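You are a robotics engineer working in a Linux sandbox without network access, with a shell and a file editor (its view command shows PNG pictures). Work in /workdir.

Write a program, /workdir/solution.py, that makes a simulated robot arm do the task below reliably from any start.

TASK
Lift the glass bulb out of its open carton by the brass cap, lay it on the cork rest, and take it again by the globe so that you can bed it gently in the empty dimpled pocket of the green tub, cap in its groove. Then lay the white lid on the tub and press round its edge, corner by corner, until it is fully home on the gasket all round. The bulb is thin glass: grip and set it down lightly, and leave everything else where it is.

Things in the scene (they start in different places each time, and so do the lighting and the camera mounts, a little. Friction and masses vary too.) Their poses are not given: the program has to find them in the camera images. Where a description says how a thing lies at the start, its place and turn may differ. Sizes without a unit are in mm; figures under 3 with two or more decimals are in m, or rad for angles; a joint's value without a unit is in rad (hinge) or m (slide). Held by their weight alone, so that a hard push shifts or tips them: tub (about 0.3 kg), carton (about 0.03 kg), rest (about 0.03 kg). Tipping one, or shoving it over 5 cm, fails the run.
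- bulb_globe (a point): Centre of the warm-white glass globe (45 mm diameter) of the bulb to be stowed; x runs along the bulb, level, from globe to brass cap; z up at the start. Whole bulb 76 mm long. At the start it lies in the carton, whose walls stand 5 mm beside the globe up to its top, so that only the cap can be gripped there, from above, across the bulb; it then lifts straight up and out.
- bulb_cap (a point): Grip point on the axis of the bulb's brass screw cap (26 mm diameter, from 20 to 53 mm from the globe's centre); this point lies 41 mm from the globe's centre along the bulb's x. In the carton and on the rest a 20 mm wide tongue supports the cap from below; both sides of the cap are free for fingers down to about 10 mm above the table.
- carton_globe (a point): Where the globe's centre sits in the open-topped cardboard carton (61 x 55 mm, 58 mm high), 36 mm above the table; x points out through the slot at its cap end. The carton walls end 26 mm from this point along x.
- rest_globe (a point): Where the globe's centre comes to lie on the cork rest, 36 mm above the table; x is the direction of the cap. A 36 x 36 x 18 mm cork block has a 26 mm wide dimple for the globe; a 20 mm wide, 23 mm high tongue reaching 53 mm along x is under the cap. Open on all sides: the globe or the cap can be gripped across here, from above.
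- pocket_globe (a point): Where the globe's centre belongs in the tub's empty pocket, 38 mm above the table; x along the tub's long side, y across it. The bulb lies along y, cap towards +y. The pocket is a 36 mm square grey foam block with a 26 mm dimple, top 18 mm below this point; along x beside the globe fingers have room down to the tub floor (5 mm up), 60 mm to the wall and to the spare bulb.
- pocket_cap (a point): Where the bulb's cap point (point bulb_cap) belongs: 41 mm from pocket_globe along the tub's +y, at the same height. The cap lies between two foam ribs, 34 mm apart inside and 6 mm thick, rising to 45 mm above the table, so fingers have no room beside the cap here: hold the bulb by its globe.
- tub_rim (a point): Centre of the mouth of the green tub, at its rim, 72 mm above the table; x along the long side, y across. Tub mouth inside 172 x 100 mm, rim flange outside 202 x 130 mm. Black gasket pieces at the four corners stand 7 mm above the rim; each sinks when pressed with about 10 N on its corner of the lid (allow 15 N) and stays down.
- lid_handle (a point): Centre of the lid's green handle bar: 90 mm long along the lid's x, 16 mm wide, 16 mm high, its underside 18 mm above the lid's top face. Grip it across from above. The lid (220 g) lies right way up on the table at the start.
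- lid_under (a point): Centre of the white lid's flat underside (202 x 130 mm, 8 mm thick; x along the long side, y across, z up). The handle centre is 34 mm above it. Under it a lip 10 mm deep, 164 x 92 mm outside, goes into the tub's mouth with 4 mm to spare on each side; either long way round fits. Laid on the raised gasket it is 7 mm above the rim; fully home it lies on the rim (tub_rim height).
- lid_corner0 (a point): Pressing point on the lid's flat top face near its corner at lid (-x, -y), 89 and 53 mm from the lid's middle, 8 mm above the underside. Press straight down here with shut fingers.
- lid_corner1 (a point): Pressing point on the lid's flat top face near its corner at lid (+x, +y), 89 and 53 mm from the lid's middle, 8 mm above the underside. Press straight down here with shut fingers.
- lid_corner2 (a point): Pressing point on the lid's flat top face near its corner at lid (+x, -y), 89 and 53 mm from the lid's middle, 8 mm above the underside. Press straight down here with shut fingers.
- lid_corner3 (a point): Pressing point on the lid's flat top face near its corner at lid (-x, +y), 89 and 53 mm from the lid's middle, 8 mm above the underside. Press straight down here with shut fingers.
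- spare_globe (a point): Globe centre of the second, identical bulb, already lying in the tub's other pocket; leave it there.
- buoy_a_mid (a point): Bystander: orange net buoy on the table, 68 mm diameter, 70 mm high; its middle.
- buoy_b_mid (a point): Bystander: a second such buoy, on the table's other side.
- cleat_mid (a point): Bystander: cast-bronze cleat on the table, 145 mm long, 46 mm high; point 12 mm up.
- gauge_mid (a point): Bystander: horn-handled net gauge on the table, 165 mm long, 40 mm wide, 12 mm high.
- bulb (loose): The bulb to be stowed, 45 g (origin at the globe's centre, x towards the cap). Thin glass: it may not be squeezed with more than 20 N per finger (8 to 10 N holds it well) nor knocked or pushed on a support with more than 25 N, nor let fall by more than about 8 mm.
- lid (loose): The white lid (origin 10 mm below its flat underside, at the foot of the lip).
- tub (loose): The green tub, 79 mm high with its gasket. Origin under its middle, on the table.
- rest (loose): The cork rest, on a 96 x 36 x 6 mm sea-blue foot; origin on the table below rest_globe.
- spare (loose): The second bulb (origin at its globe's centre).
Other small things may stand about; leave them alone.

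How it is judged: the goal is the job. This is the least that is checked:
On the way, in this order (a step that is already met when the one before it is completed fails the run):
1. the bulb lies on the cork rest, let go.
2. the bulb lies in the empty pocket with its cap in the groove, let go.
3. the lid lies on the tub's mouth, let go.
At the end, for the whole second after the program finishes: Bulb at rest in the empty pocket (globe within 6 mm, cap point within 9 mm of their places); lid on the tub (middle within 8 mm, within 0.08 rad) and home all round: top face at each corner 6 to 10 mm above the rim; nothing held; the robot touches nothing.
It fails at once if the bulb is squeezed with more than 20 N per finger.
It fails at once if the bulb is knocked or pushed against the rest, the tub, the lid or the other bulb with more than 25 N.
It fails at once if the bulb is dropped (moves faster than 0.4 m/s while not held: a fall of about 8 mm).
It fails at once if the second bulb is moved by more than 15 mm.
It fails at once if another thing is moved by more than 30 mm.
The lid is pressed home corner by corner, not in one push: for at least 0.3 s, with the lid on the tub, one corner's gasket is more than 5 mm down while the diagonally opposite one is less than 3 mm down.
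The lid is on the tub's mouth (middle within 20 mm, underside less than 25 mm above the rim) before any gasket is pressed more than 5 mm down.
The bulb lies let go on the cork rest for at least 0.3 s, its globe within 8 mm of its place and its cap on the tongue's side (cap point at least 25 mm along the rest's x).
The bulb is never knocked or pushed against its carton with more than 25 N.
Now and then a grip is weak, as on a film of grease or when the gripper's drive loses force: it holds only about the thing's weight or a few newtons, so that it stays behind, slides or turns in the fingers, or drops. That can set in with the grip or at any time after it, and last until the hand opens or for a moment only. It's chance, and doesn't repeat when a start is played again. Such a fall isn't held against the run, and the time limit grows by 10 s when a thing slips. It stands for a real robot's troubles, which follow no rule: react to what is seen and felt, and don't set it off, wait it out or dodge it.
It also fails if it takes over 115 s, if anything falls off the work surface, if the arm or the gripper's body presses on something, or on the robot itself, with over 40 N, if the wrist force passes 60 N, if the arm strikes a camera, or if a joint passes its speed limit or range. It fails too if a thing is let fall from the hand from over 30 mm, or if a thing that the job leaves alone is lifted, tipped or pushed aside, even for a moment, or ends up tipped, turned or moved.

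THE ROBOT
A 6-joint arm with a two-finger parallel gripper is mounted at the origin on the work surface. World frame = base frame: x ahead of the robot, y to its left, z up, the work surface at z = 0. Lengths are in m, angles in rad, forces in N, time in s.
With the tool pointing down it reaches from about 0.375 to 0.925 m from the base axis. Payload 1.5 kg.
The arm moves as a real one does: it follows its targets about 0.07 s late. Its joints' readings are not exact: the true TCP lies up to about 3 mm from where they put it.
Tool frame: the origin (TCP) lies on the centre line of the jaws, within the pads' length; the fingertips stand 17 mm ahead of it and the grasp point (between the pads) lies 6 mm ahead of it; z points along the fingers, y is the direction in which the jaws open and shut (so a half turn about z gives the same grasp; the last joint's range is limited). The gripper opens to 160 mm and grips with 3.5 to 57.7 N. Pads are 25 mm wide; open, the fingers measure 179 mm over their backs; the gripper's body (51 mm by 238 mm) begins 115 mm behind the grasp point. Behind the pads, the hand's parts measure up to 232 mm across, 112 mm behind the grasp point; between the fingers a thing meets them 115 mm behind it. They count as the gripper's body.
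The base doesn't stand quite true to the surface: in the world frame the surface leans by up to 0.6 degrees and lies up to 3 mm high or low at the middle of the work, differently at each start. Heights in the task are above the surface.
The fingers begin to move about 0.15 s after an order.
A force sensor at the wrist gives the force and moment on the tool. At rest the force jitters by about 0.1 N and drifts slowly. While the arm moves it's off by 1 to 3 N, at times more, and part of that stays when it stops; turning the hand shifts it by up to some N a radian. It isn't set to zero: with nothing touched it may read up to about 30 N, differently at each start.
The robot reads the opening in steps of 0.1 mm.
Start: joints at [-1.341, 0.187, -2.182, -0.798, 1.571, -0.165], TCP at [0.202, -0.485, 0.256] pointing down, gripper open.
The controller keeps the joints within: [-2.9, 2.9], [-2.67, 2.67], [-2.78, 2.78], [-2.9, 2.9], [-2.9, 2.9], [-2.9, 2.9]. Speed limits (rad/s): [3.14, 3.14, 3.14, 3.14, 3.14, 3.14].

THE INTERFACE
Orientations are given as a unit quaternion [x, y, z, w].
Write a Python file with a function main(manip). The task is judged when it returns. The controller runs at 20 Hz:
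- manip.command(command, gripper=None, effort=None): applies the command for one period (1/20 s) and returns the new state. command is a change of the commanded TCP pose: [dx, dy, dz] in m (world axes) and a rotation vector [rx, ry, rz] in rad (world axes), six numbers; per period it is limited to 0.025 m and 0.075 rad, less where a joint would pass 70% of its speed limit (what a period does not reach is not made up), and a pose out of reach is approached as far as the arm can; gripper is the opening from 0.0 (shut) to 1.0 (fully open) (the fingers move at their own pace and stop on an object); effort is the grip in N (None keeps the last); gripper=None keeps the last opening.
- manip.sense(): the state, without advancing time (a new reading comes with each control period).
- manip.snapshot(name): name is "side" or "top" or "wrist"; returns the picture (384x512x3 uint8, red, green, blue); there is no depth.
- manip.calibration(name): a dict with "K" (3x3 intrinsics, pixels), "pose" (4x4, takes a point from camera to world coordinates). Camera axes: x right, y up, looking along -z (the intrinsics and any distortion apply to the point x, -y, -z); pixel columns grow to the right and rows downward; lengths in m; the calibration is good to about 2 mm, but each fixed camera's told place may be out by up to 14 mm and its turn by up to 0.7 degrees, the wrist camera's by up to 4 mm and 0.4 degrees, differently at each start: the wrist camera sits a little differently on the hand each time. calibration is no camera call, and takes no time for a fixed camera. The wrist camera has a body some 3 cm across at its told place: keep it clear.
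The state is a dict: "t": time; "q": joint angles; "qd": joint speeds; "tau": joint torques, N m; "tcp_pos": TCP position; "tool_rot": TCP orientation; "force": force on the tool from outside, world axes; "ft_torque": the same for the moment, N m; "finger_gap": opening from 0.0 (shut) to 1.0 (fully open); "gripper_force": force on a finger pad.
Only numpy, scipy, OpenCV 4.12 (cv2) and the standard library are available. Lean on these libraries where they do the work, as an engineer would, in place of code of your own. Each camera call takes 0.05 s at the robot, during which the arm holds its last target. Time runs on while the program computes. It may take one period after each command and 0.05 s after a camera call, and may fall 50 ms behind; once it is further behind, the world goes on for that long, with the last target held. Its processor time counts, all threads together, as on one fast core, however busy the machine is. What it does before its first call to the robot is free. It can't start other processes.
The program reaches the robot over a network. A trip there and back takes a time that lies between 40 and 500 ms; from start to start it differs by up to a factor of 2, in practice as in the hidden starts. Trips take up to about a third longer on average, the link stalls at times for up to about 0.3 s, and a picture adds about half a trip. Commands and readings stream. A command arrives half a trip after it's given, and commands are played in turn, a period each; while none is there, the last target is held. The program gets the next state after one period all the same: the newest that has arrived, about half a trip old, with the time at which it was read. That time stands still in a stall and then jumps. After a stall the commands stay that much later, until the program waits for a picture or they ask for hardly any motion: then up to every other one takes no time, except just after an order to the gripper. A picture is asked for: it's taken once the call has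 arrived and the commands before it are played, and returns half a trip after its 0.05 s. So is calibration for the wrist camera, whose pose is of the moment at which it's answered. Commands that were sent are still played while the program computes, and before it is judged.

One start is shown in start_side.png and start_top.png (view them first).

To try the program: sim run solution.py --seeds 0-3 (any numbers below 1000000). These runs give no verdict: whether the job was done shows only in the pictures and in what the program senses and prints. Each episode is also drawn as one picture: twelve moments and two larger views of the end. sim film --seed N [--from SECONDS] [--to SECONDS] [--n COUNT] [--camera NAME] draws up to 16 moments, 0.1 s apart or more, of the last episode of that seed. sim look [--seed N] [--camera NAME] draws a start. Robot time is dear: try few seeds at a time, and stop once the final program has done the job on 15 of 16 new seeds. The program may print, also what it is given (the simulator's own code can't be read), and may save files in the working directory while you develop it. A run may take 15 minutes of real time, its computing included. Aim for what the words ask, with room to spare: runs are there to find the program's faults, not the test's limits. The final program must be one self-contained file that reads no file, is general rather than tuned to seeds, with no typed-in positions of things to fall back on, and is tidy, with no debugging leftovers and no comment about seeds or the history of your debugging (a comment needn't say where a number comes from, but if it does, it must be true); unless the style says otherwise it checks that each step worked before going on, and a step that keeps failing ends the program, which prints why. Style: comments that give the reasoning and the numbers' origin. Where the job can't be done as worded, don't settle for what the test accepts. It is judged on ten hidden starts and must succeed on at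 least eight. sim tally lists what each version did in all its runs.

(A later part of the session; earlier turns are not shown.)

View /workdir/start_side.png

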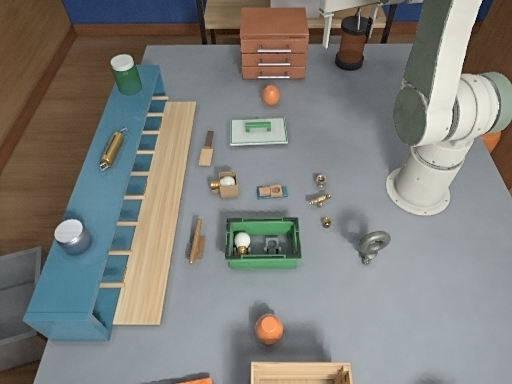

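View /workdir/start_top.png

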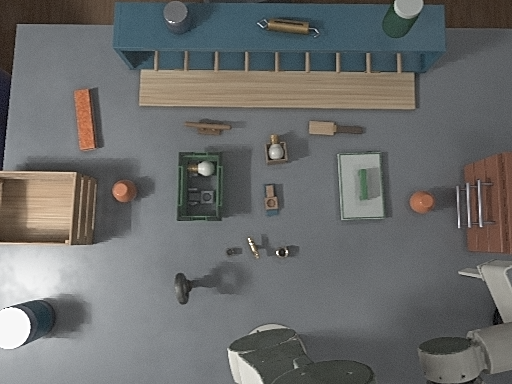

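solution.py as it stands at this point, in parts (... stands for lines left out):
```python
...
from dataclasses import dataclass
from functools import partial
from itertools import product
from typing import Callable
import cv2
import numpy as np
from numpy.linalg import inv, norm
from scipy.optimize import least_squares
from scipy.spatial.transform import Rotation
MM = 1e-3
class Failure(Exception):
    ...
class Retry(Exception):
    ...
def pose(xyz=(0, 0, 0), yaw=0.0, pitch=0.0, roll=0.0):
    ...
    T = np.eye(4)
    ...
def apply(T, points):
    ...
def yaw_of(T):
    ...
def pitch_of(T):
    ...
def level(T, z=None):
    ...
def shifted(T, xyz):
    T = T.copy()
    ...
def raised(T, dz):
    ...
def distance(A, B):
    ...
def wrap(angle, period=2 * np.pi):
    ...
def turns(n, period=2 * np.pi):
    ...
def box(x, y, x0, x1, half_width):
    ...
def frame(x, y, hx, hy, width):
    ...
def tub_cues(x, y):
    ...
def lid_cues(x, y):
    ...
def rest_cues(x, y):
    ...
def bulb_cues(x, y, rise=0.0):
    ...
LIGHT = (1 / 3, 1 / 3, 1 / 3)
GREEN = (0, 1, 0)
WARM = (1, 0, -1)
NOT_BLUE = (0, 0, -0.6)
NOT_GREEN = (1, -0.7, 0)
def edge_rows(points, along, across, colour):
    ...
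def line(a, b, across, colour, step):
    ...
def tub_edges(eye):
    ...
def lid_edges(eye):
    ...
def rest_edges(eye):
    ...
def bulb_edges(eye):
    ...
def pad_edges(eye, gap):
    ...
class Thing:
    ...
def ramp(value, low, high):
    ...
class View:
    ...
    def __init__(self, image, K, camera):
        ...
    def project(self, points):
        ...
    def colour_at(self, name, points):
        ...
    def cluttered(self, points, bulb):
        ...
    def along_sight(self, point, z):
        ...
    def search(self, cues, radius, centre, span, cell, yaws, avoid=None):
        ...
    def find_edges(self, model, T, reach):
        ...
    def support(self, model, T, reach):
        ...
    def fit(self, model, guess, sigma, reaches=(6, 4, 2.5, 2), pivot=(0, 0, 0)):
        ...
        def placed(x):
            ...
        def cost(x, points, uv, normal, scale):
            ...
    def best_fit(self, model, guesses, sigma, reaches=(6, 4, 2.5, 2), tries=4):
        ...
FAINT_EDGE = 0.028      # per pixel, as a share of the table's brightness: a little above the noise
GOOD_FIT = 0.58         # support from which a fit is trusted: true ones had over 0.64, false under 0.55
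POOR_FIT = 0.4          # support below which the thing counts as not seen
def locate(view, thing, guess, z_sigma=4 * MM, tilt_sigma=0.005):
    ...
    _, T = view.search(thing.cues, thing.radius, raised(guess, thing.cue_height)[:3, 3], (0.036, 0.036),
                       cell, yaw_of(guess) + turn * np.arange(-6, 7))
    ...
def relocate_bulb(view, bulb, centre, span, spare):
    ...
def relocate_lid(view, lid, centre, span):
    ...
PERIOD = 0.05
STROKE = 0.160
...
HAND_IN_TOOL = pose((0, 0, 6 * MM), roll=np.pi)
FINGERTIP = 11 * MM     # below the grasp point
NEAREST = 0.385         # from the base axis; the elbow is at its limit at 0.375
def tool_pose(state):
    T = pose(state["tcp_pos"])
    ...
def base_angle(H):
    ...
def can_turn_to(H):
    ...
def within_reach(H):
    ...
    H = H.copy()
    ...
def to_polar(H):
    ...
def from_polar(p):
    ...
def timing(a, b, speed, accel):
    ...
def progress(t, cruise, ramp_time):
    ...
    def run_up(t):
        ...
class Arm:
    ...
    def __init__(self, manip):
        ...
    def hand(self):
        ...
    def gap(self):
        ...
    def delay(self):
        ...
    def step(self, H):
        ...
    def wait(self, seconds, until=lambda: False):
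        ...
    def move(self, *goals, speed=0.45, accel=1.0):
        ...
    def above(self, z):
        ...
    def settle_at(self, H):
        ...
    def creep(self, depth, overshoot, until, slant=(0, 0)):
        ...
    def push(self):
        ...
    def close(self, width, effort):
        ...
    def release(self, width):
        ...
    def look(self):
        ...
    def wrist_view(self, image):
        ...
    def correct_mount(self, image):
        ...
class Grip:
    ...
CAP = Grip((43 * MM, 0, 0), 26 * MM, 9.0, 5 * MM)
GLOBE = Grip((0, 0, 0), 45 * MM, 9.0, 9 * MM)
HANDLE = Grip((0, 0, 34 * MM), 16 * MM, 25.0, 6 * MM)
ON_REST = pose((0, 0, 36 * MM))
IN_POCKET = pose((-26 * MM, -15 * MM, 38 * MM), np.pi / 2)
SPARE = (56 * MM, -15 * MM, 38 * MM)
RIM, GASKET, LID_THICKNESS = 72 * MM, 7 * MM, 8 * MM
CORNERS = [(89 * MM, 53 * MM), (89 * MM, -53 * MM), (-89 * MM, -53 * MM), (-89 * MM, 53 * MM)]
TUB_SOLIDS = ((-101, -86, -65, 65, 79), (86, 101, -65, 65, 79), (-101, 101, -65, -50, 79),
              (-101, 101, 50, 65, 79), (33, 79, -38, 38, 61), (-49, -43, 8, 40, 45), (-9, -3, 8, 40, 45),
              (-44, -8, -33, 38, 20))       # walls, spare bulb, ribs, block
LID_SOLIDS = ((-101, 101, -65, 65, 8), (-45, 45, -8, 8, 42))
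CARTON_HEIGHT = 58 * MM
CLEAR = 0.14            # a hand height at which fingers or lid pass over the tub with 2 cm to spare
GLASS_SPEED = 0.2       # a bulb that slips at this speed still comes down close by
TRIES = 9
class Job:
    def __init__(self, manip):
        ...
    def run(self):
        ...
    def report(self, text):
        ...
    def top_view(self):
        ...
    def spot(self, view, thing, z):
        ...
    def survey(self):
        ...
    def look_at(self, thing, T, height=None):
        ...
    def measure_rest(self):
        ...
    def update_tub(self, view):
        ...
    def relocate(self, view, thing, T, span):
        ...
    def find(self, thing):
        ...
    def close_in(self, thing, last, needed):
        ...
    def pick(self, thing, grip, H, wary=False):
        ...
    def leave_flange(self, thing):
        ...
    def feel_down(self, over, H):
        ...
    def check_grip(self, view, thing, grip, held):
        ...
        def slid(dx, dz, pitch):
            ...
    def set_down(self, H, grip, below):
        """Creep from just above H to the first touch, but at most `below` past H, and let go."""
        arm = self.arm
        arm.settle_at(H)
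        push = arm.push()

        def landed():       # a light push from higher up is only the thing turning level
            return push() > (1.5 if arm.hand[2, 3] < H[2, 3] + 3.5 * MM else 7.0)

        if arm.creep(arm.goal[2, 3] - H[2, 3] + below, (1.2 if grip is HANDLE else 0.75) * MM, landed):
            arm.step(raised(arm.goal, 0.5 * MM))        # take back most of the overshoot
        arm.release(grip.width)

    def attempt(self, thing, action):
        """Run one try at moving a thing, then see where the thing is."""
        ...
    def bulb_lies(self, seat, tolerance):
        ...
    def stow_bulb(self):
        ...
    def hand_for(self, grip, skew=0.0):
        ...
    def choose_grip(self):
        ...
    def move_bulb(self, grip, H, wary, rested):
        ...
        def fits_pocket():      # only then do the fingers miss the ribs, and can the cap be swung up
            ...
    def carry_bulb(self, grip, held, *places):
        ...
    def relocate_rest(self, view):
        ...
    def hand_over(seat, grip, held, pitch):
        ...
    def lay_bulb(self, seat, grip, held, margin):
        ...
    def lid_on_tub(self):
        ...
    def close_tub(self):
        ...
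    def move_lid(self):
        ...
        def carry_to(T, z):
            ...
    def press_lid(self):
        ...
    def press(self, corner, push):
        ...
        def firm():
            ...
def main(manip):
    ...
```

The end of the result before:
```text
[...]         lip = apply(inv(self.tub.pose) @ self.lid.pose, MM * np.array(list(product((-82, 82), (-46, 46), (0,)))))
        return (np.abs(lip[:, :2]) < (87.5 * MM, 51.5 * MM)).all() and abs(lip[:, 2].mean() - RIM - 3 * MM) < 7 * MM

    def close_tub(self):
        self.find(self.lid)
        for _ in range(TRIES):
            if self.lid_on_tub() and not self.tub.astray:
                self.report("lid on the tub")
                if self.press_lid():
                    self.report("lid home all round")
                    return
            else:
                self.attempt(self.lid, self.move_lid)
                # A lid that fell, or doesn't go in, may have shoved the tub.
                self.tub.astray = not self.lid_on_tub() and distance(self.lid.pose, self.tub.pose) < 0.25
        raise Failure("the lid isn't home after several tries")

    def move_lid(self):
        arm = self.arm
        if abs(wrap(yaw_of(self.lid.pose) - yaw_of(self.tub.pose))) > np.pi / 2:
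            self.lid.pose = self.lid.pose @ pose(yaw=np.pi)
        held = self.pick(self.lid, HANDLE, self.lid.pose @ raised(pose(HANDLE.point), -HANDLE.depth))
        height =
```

```bash
cd /workdir && sed -n '/def move_lid/,$p' solution.py; python3 -m pyflakes solution.py; cat wrap.py; sim tally
```

```text
    def move_lid(self):
        arm = self.arm
        if abs(wrap(yaw_of(self.lid.pose) - yaw_of(self.tub.pose))) > np.pi / 2:
            self.lid.pose = self.lid.pose @ pose(yaw=np.pi)
        held = self.pick(self.lid, HANDLE, self.lid.pose @ raised(pose(HANDLE.point), -HANDLE.depth))
        height = max(CLEAR, arm.goal[2, 3] + 0.015)

        def carry_to(T, z):
            arm.move(level(arm.above(z)), level(T @ inv(held), z), speed=0.35, accel=0.7)
            return arm.look()

        if self.tub.astray:     # from here the whole rim shows beside the lid
            aside = pose((-0.01, -0.19 * np.sign(self.tub.pose[1, 3]), 0))
            self.update_tub(carry_to(self.tub.pose @ aside, 0.24))
        seat = raised(self.tub.pose, RIM + GASKET)
        held, _ = self.check_grip(carry_to(seat, height), self.lid, HANDLE, held)
        if abs(pitch_of(held)) < 0.03:      # within the camera's error
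            held = level(held)
        H = seat @ inv(held)
        self.lid.pose, self.lid.astray = seat, False
        # From 4 mm up, a lip that misses the mouth is met at a creep too.
        arm.move(raised(H, height - H[2, 3]), raised(H, 4 * MM), accel=0.2)
        self.set_down(H, HANDLE, GASKET + 2 * MM)

    def press_lid(self):
        """Press round the edge; returns whether the lid is then home."""
        arm = self.arm
        tub = self.tub.pose
        yaw = yaw_of(tub) + wrap(yaw_of(self.lid.pose) - yaw_of(tub), np.pi)
        self.lid.pose = pose((*self.lid.pose[:2, 3], tub[2, 3] + RIM), yaw)
        corners = [self.lid.pose @ pose((x, y, LID_THICKNESS + FINGERTIP)) for x, y in CORNERS]
        push = arm.push()
        arm.opening, arm.effort = 0.0, 25.0
        heights = np.zeros(4)
        # The first corner is pressed under a tilted lid, so the round ends there again.
        for n, i in enumerate((0, 1, 2, 3, 0)):
            clear = 0.05 if n == 0 else 0.018       # over the handle; over a corner that has rocked up
            arm.move(arm.above(corners[i][2, 3] + clear), raised(corners[i], clear))
            arm.move(raised(corners[i], (GASKET if n < 4 else 0) + 3 * MM), accel=0.3)
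            heights[i] = self.press(corners[i], push) - corners[i][2, 3]
            if heights[i] > 6 * MM:
                self.report("lid: its lip is caught on the rim")
                self.tub.astray = True
                break
        arm.move(arm.above(corners[0][2, 3] + 0.06))
        self.find(self.lid)
        # Four corners that are all down lie in a plane at the rim's height, which the camera gave
        # to about 2 mm.  The lid can only be that low with its lip in the mouth.
        warp = abs(heights @ (1, -1, 1, -1))
        seen = (self.lid.pose - tub)[2, 3] - RIM
        self.report(f"corners felt at {np.round(heights / MM, 1)} mm, lid seen at {seen / MM:.1f} mm")
        return warp < 2.5 * MM and heights.max() < 3.5 * MM and seen < 2.5 * MM

    def press(self, corner, push):
        """Press one corner to its hard stop; returns the hand's height there."""
        arm = self.arm

        def firm():
            # Sinking a gasket took up to 17 N; push harder only if it isn't down yet.
            return push() > (20.0 if arm.hand[2, 3] < corner[2, 3] + 2.5 * MM else 27.0)

        # The arm yields 0.8 mm to 10 N near the base and 2 mm far out (measured).  It yields
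        # outwards too, which drags the lid; commanding a little inwards keeps the tips straighter.
        radius = norm(corner[:2, 3])
        give, inward = np.interp(radius, (0.39, 0.7), (0.8 * MM, 2 * MM)), -corner[:2, 3] / radius
        if not arm.creep(arm.goal[2, 3] - corner[2, 3] + give, 2.0 * MM, firm, 0.2 * inward):
            arm.creep(12 * MM, 0.85 * give, firm, 0.5 * inward)
        arm.wait(0.15)
        height = arm.hand[2, 3]
        # Unload along the same slant, or the fingertips drag the tub inwards as they leave.
        arm.move(raised(corner, height - corner[2, 3] + MM), accel=0.3)
        return height


def main(manip):
    cv2.setNumThreads(1)    # all threads' time counts against the robot's
    try:
        Job(manip).run()
    except Failure as why:
        print(f"Stopped: {why}.")


_main = main
def main(manip):
    import pickle, traceback, os, json
    log, pics, J = [], [], []
    n = 0
    while os.path.exists(f"/workdir/d/r{n}.pkl"): n += 1
    open(f"/workdir/d/r{n}.pkl", "wb").close()
    plan = json.load(open("/workdir/plan.json")).get(str(n), [])
    print("record", n, plan)
    init = Job.__init__
    def _init(self, m): J.append(self); init(self, m)
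    Job.__init__ = _init
    cg = Job.check_grip
    def _cg(self, view, thing, grip, held):
        T, s = cg(self, view, thing, grip, held)
        if s: print("   held", len(pics) - 1, (T[:3, 3] * 1e3).round(1), round(pitch_of(T), 2), round(yaw_of(T), 2))
        return T, s
    Job.check_grip = _cg
    fd = Job.find
    def _fd(self, thing):
        fd(self, thing); T = thing.pose
        print("   found", len(pics) - 1, thing.name, (T[:3, 3] * 1e3).round(1), round(yaw_of(T), 2), round(pitch_of(T), 2), "t", round(self.arm.state["t"], 1))
    if plan: Job.find = _fd
    tilt = [p for p in plan if p[0] == "tilt"]; plan = [p for p in plan if p[0] != "tilt"]
    pk = Job.pick; N = [0]
    def _pk(self, thing, grip, H, wary=False):
        N[0] += 1
        for _, k, a in tilt:
            if k == N[0]:
                c = apply(thing.pose, grip.point) + thing.pose[:3, 0] * (0.005 if grip is CAP else 0)
                pk(self, thing, grip, pose(c + (0, 0, .002), yaw_of(H), a), wary)
                self.arm.move(raised(self.arm.goal, .09)); self.arm.move(level(self.arm.goal))
                print("   true pitch", -a)
                return inv(H) @ thing.pose
        return pk(self, thing, grip, H, wary)
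    Job.pick = _pk
    H = dict(count=0, k=0, was=None)
    def hook(g):
        w = J[0].arm.holding
        if w and not H["was"]: H["count"] += 1; H["k"] = 0
        H["was"] = w; H["k"] += 1
        for grasp, t0, dur, extra in plan:
            if w and grasp == H["count"] and t0 <= H["k"] * .05 < t0 + dur: return (w + extra * 1e-3) / .16
        return g
    def save(): pickle.dump((log, pics), open(f"/workdir/d/r{n}.pkl", "wb"))
    class Rec:
        def command(self, c, gripper=None, effort=None):
            gripper = hook(gripper)
            s = manip.command(c, gripper, effort); log.append((np.array(c), gripper, effort, s))
            if s["t"] > 112 and len(log) % 20 == 0: save()
            return s
        def sense(self): return manip.sense()
        def calibration(self, n):
            c = manip.calibration(n); pics.append(("cal_" + n, c, manip.sense(), len(log))); return c
        def snapshot(self, n):
            im = manip.snapshot(n); pics.append((n, im, manip.sense(), len(log))); return im
    try:
        _main(Rec())
    except Exception:
        print(traceback.format_exc())
    finally:
        save()
version 1, e1.py: 1 runs, on seeds 1; peak wrist force 0 N, highest fall 0 mm, largest shift of a thing to be left alone 0 mm
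version 2, e2.py: 1 runs, on seeds 1; peak wrist force 36 N, highest fall 0 mm, largest shift of a thing to be left alone 0 mm
version 3, dev.py: 1 runs, on seeds 2; peak wrist force 26 N, highest fall 1 mm, largest shift of a thing to be left alone 3 mm
version 4, dev.py: 3 runs, on seeds 3-5; peak wrist force 35 N, highest fall 4 mm, largest shift of a thing to be left alone 10 mm
version 5, dev.py: 1 runs, on seeds 4; peak wrist force 29 N, highest fall 91 mm, largest shift of a thing to be left alone 87 mm
version 6, dev.py: 1 runs, on seeds 5; peak wrist force 13 N, highest fall 76 mm, largest shift of a thing to be left alone 11 mm
version 7, dev.py: 1 runs, on seeds 6; peak wrist force 32 N, highest fall 29 mm, largest shift of a thing to be left alone 14 mm
version 8, dev.py: 2 runs, on seeds 7-8; peak wrist force 38 N, highest fall 54 mm, largest shift of a thing to be left alone 4 mm
version 9, dev.py: 2 runs, on seeds 9-10; peak wrist force 30 N, highest fall 55 mm, largest shift of a thing to be left alone 10 mm
The program as it stands hasn't run.
```

```bash
cd /workdir && sed -i 's/(1.2 if grip is HANDLE else 0.75) \* MM/(1.2 if grip is HANDLE else 0.6) * MM/' solution.py && python3 -m py_compile solution.py && sim run solution.py --seeds 100-103
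```

```text
seed 100: ran (74.73 s, 1.95 s of it while the program computed)
  peaks (forces smoothed over 0.04 s; joint_speed as a share of its limit): {'wrist_N': 31.7, 'joint_speed': 0.59}
  printed:
     12.1 s  bulb: turned -15 degrees in the fingers, easing it level
     21.4 s  bulb on the rest
     34.5 s  bulb in its pocket
     50.1 s  lid on the tub
     73.3 s  corners felt at [-0.9 -0.1  1.2 -0.2] mm, lid seen at -1.1 mm
     73.3 s  lid home all round
seed 101: ran (71.79 s, 1.89 s of it while the program computed)
  peaks (forces smoothed over 0.04 s; joint_speed as a share of its limit): {'wrist_N': 26.79, 'joint_speed': 0.33}
  printed:
     16.8 s  bulb on the rest
     30.6 s  bulb in its pocket
     45.5 s  lid on the tub
     70.3 s  corners felt at [ 0.2  1.3  0.3 -1.3] mm, lid seen at -1.1 mm
     70.3 s  lid home all round
seed 102: ran (75.55 s, 1.8 s of it while the program computed)
  peaks (forces smoothed over 0.04 s; joint_speed as a share of its limit): {'wrist_N': 28.7, 'joint_speed': 0.41}
  printed:
     18.5 s  bulb on the rest
     32.7 s  bulb in its pocket
     48.8 s  lid on the tub
     74.0 s  corners felt at [0.2 0.2 0.9 0.2] mm, lid seen at -0.8 mm
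     74.0 s  lid home all round
seed 103: ran (71.58 s, 1.81 s of it while the program computed)
  peaks (forces smoothed over 0.04 s; joint_speed as a share of its limit): {'wrist_N': 30.13, 'joint_speed': 0.4}
  printed:
     17.9 s  bulb on the rest
     30.7 s  bulb in its pocket
     46.6 s  lid on the tub
     70.1 s  corners felt at [-0.2  0.4  0.2 -1. ] mm, lid seen at -1.4 mm
     70.1 s  lid home all round
seed 100 drawn, picture: /workdir/pics/film_17_100.png
seed 101 drawn, picture: /workdir/pics/film_17_101.png
seed 102 drawn, picture: /workdir/pics/film_17_102.png
seed 103 drawn, picture: /workdir/pics/film_17_103.png
4 run
```

View /workdir/pics/film_17_100.png

```bash
cd /workdir && sim tally | tail -2; sim film --seed 100 --from 7 --to 22 --n 16 --camera wrist
```

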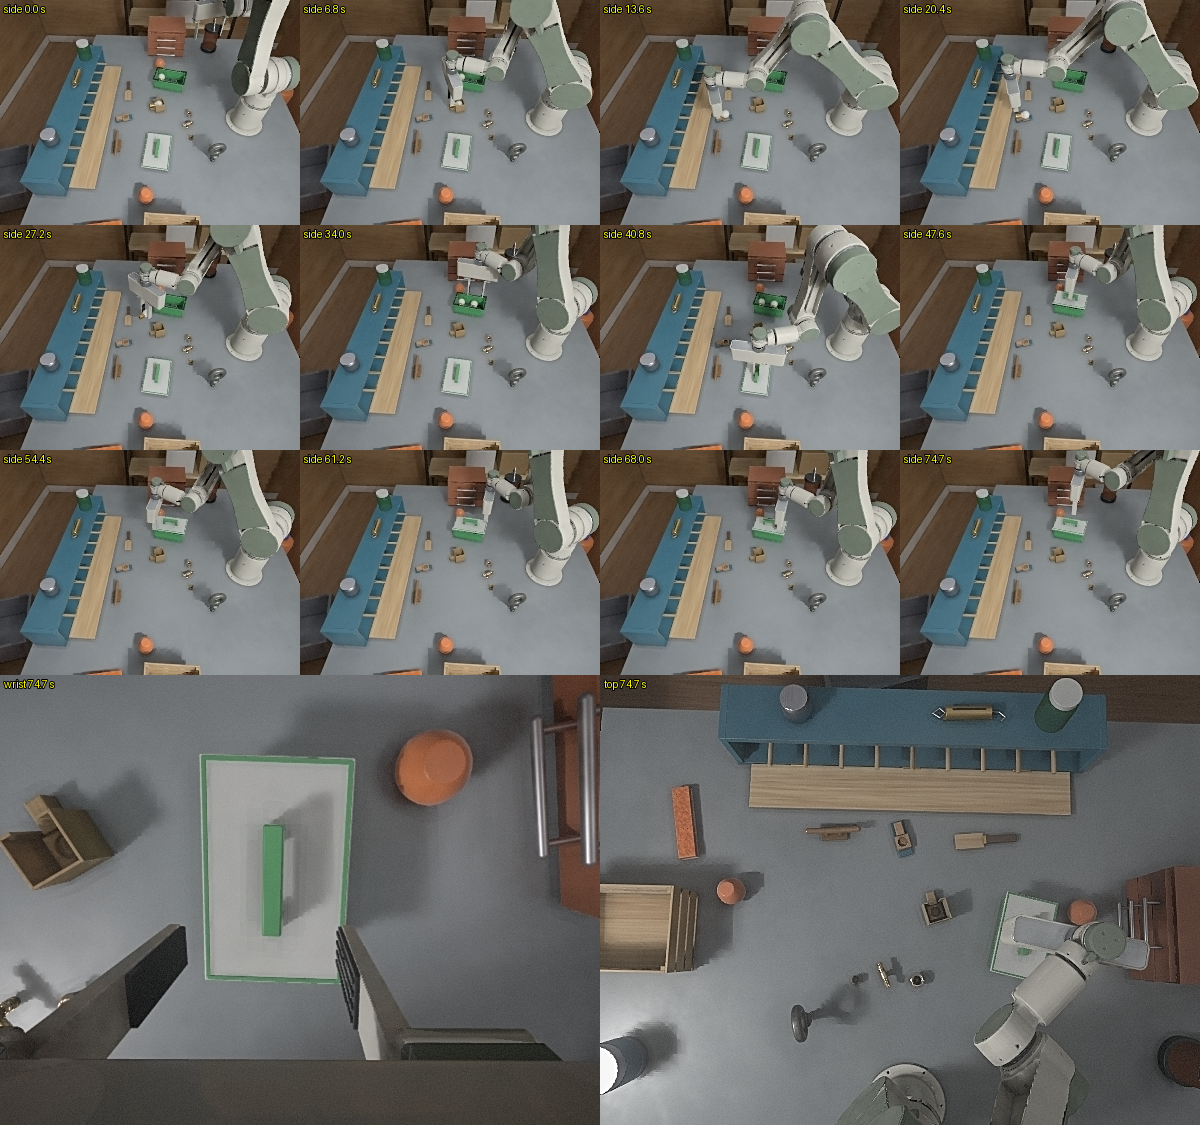

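```text
version 9, dev.py: 2 runs, on seeds 9-10; peak wrist force 30 N, highest fall 55 mm, largest shift of a thing to be left alone 10 mm
version 10, solution.py as it stands: 4 runs, on seeds 100-103; peak wrist force 32 N, highest fall 0 mm, largest shift of a thing to be left alone 5 mm
picture: /workdir/pics/part_0_100.png
```

View /workdir/pics/part_0_100.png

```bash
cd /workdir && cat off.py; ls; ls pics | head -100
```

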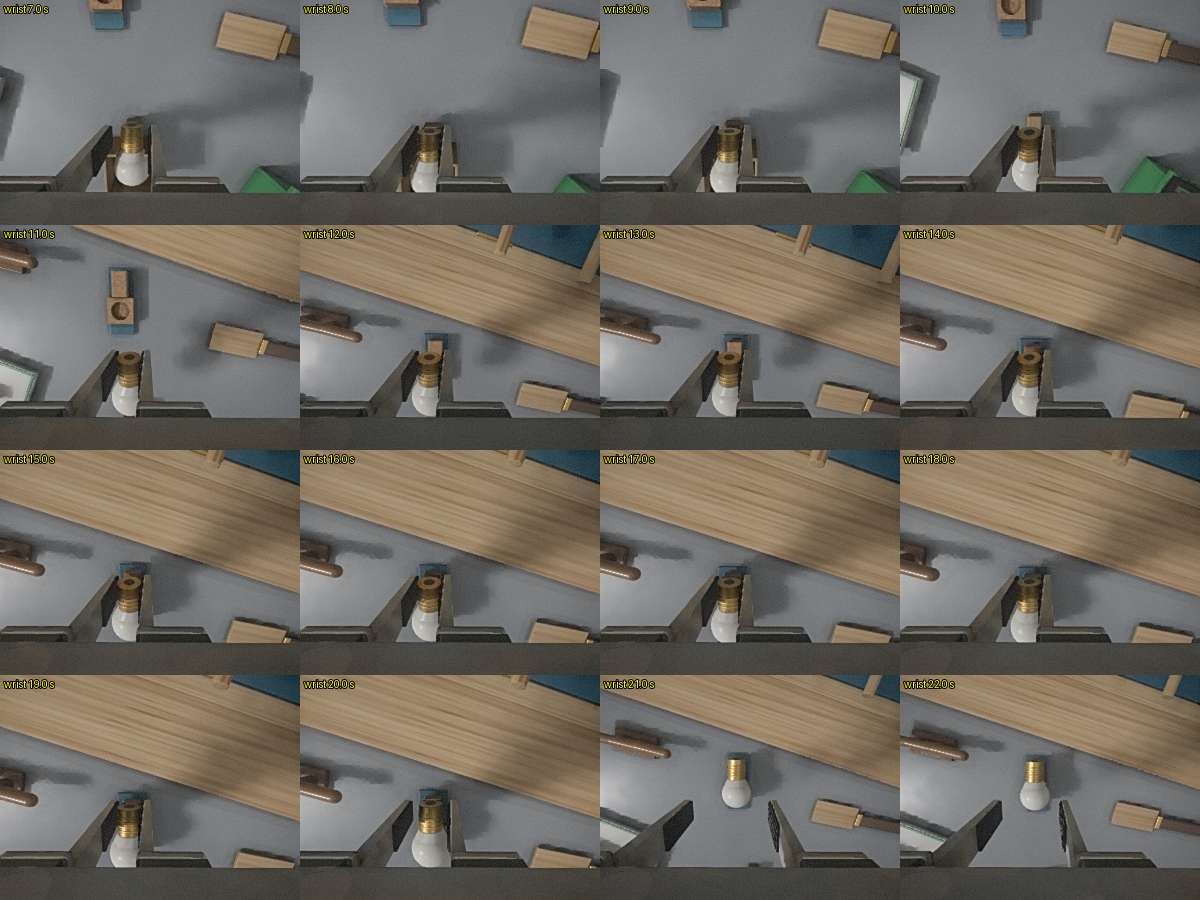

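```text
import pickle,sys,time,types
from solution import *
import solution
cv2.setNumThreads(1)
np.set_printoptions(precision=1,suppress=True,linewidth=170)
def load(n):
    log,pics=pickle.load(open(f'd/r{n}.pkl','rb'))
    a=Arm.__new__(Arm);c=pics[0];a.state=c[2];a.K=c[1]['K'];a.mount=inv(tool_pose(c[2]))@c[1]['pose'];a.mount_support=0
    p=[p for p in pics if p[0]=='wrist'][0];a.state=p[2];a.correct_mount(p[1])
    j=Job.__new__(Job);j.arm=a
    j.tub = Thing("tub", tub_cues, tub_edges, 0.145, RIM, pose(), TUB_SOLIDS)
    j.lid = Thing("lid", lid_cues, lid_edges, 0.145, LID_THICKNESS, pose((0, 0, 10 * MM)), LID_SOLIDS)
    j.rest = Thing("rest", rest_cues, rest_edges, 0.08, 18 * MM, pose())
    j.bulb = Thing("bulb", bulb_cues, bulb_edges, 0.068, 0.0, pose((0, 0, 36 * MM)))
    def V(i):
        a.state=pics[i][2];v=a.wrist_view(pics[i][1]);v.image=pics[i][1];return v
    return j,V,pics
def fmt(T,q=0): return f"{T[:3,3]*1e3} yaw {yaw_of(T):.3f} pitch {pitch_of(T):.3f} q {q:.2f}"
def draw(v,model,T,pad=15,size=400):
    e=model(apply(inv(T),v.eye));uv=v.project(apply(T,e[:,:3]))
    _,m,_,_,st=v.find_edges(model,T,2)
    c=(uv.min(0)+uv.max(0))/2;k=size/((uv.max(0)-uv.min(0)).max()+2*pad)
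    im=v.image[...,::-1].copy();im[...,0][v.free==0]=200
    M=np.array([[k,0,size/2-k*c[0]],[0,k,size/2-k*c[1]]]);im=cv2.warpAffine(im,M,(size,size),flags=cv2.INTER_CUBIC)
    for p in uv: cv2.circle(im,tuple(np.int32(M@np.r_[p,1])),2,(0,0,255),-1)
    for q in m[st>FAINT_EDGE]: cv2.circle(im,tuple(np.int32(M@np.r_[q,1])),1,(0,255,0),-1)
    return im
def sheet(ims,n=4):
    ims=list(ims)
    while len(ims)%n: ims.append(ims[0]*0)
    cv2.imwrite('m.png',np.vstack([np.hstack(ims[i:i+n]) for i in range(0,len(ims),n)]))
__pycache__
d
dev.py
e1.py
e2.py
k.py
m.png
m2.png
mot.py
off.py
pics
plan.json
show.py
solution.py
start_side.png
start_top.png
t1.py
t10.py
t11.py
t2.py
t3.py
t4.py
t5.py
t6.py
t7.py
t8.py
t9.py
tops
tr.py
vis.py
wrap.py
film_10_7.png
film_11_8.png
film_12_9.png
film_13_10.png
film_17_100.png
film_17_101.png
film_17_102.png
film_17_103.png
film_2_1.png
film_3_2.png
film_6_3.png
film_6_4.png
film_6_5.png
film_7_4.png
film_8_5.png
film_9_6.png
look_7.png
look_8.png
part_0_100.png
```

```bash
cd /workdir && ls tops | head -80 | tr '\n' ' '; python3 - <<'E'
import cv2,glob,numpy as np
fs=sorted(glob.glob('tops/*.png'))[:20]
ims=[cv2.resize(cv2.imread(f),(384,288),interpolation=cv2.INTER_AREA) for f in fs]
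cv2.imwrite('m.png',np.vstack([np.hstack(ims[i:i+4]) for i in range(0,len(ims),4)]))
E
sim film --seed 100 --from 52 --to 70 --n 12 --camera side
```

View /workdir/m.png

```text
l1.png l10.png l11.png l12.png l13.png l14.png l15.png l16.png l17.png l18.png l19.png l2.png l20.png l3.png l4.png l5.png l6.png l9.png s30.png s31.png s32.png s33.png s34.png s35.png s36.png s37.png s38.png s39.png s40.png s41.png s42.png s43.png s44.png s45.png s46.png s47.png s48.png s49.png s50.png s51.png s52.png s53.png s54.png s55.png s56.png s57.png s58.png s59.png s60.png s61.png s62.png s63.png s64.png s65.png s66.png s67.png s68.png s69.png picture: /workdir/pics/part_1_100.png
```

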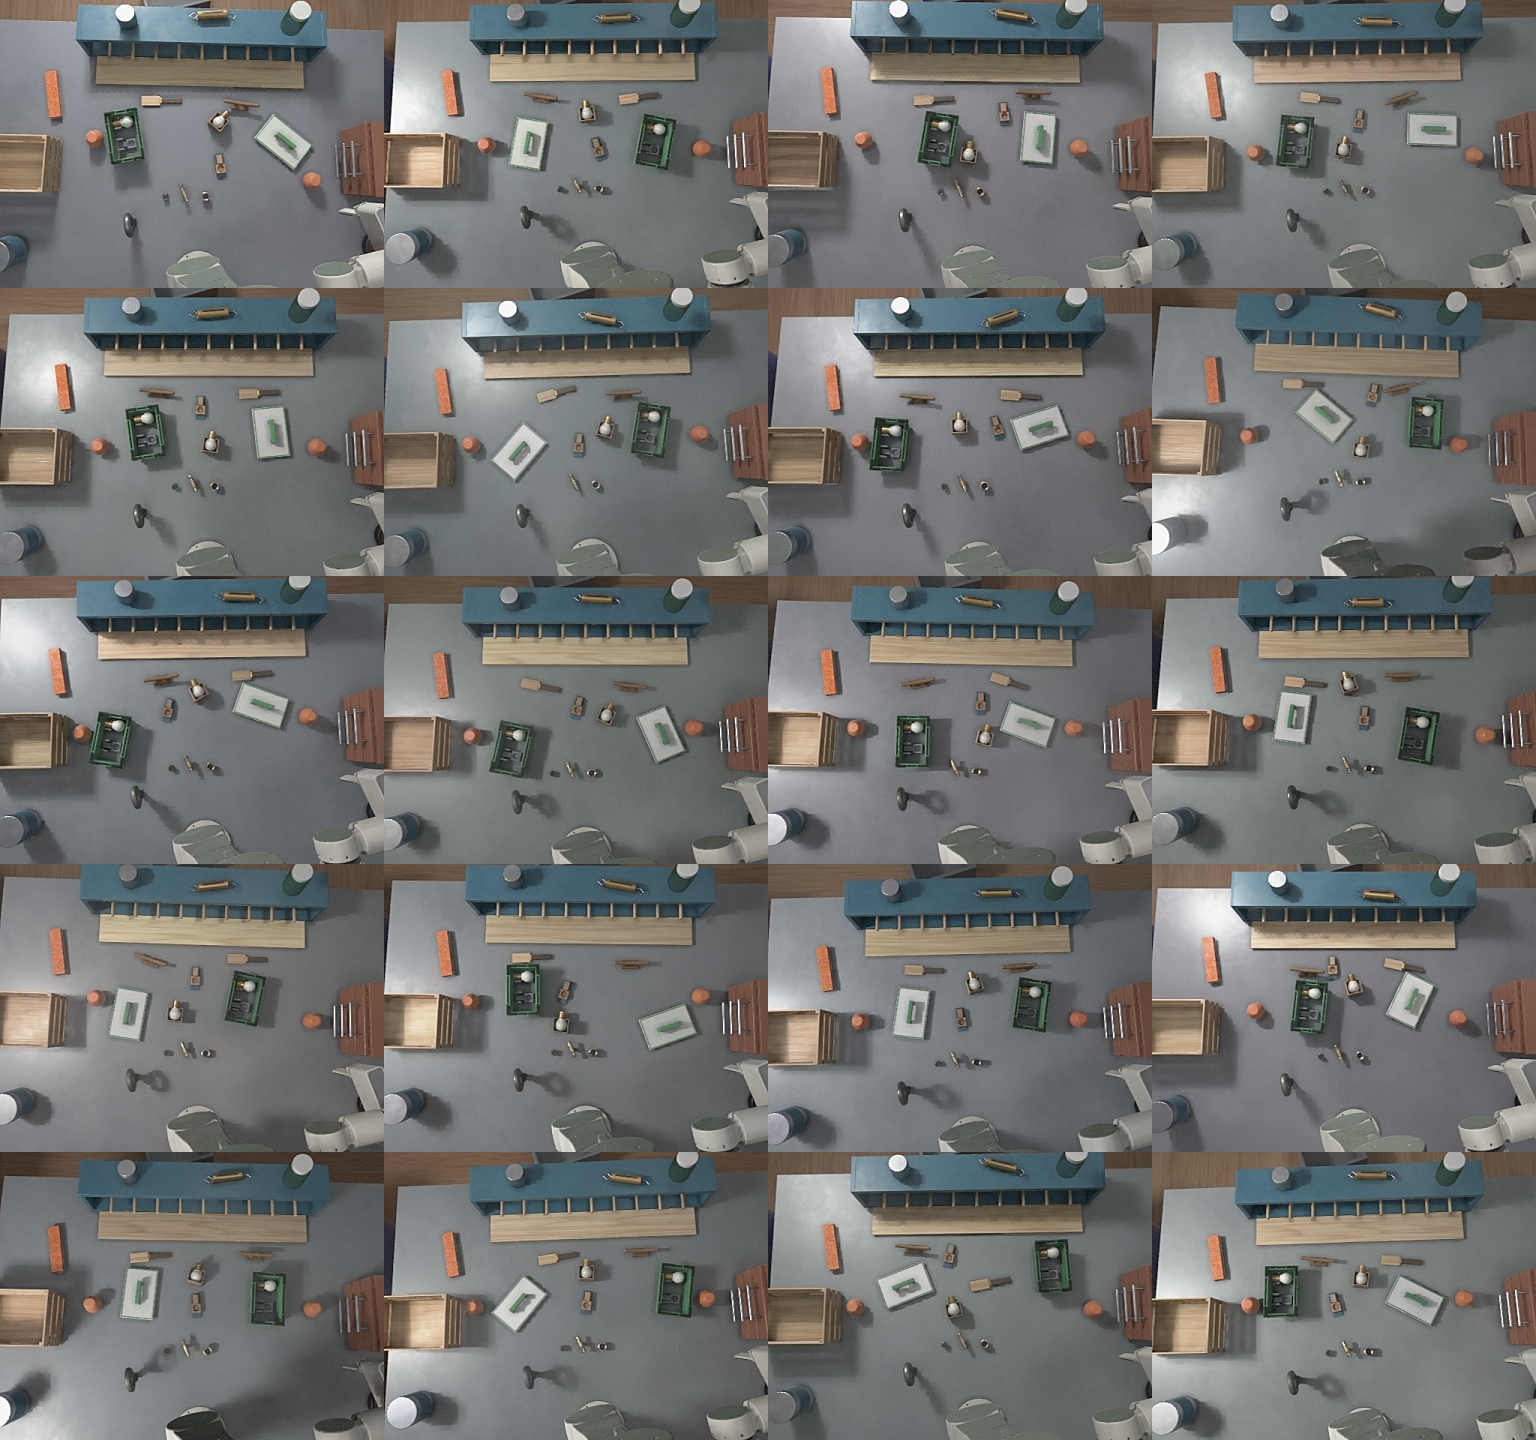

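```bash
cd /workdir && python3 - <<'E'
from off import *
import pickle
log,pics=pickle.load(open('d/r0.pkl','rb'))
for p in pics:
    if p[0]=='cal_top': print(p[1]['K'],p[1]['pose']*1000)
im=[p for p in pics if p[0]=='top'][0][1][...,::-1]
a=cv2.resize(im[130:290,0:160],None,fx=5,fy=5,interpolation=cv2.INTER_CUBIC)
b=cv2.resize(im[130:290,352:512],None,fx=5,fy=5,interpolation=cv2.INTER_CUBIC)
cv2.imwrite('m.png',np.hstack([a,b]))
E
```

View /workdir/m.png

```text
[[400.    0.  259.9]
 [  0.  400.  188.6]
 [  0.    0.    1. ]] [[   1.2  991.  -133.6  354.9]
 [-999.2   -4.1  -39.5   17.4]
 [ -39.7  133.6  990.2 1204.9]
 [   0.     0.     0.  1000. ]]
```

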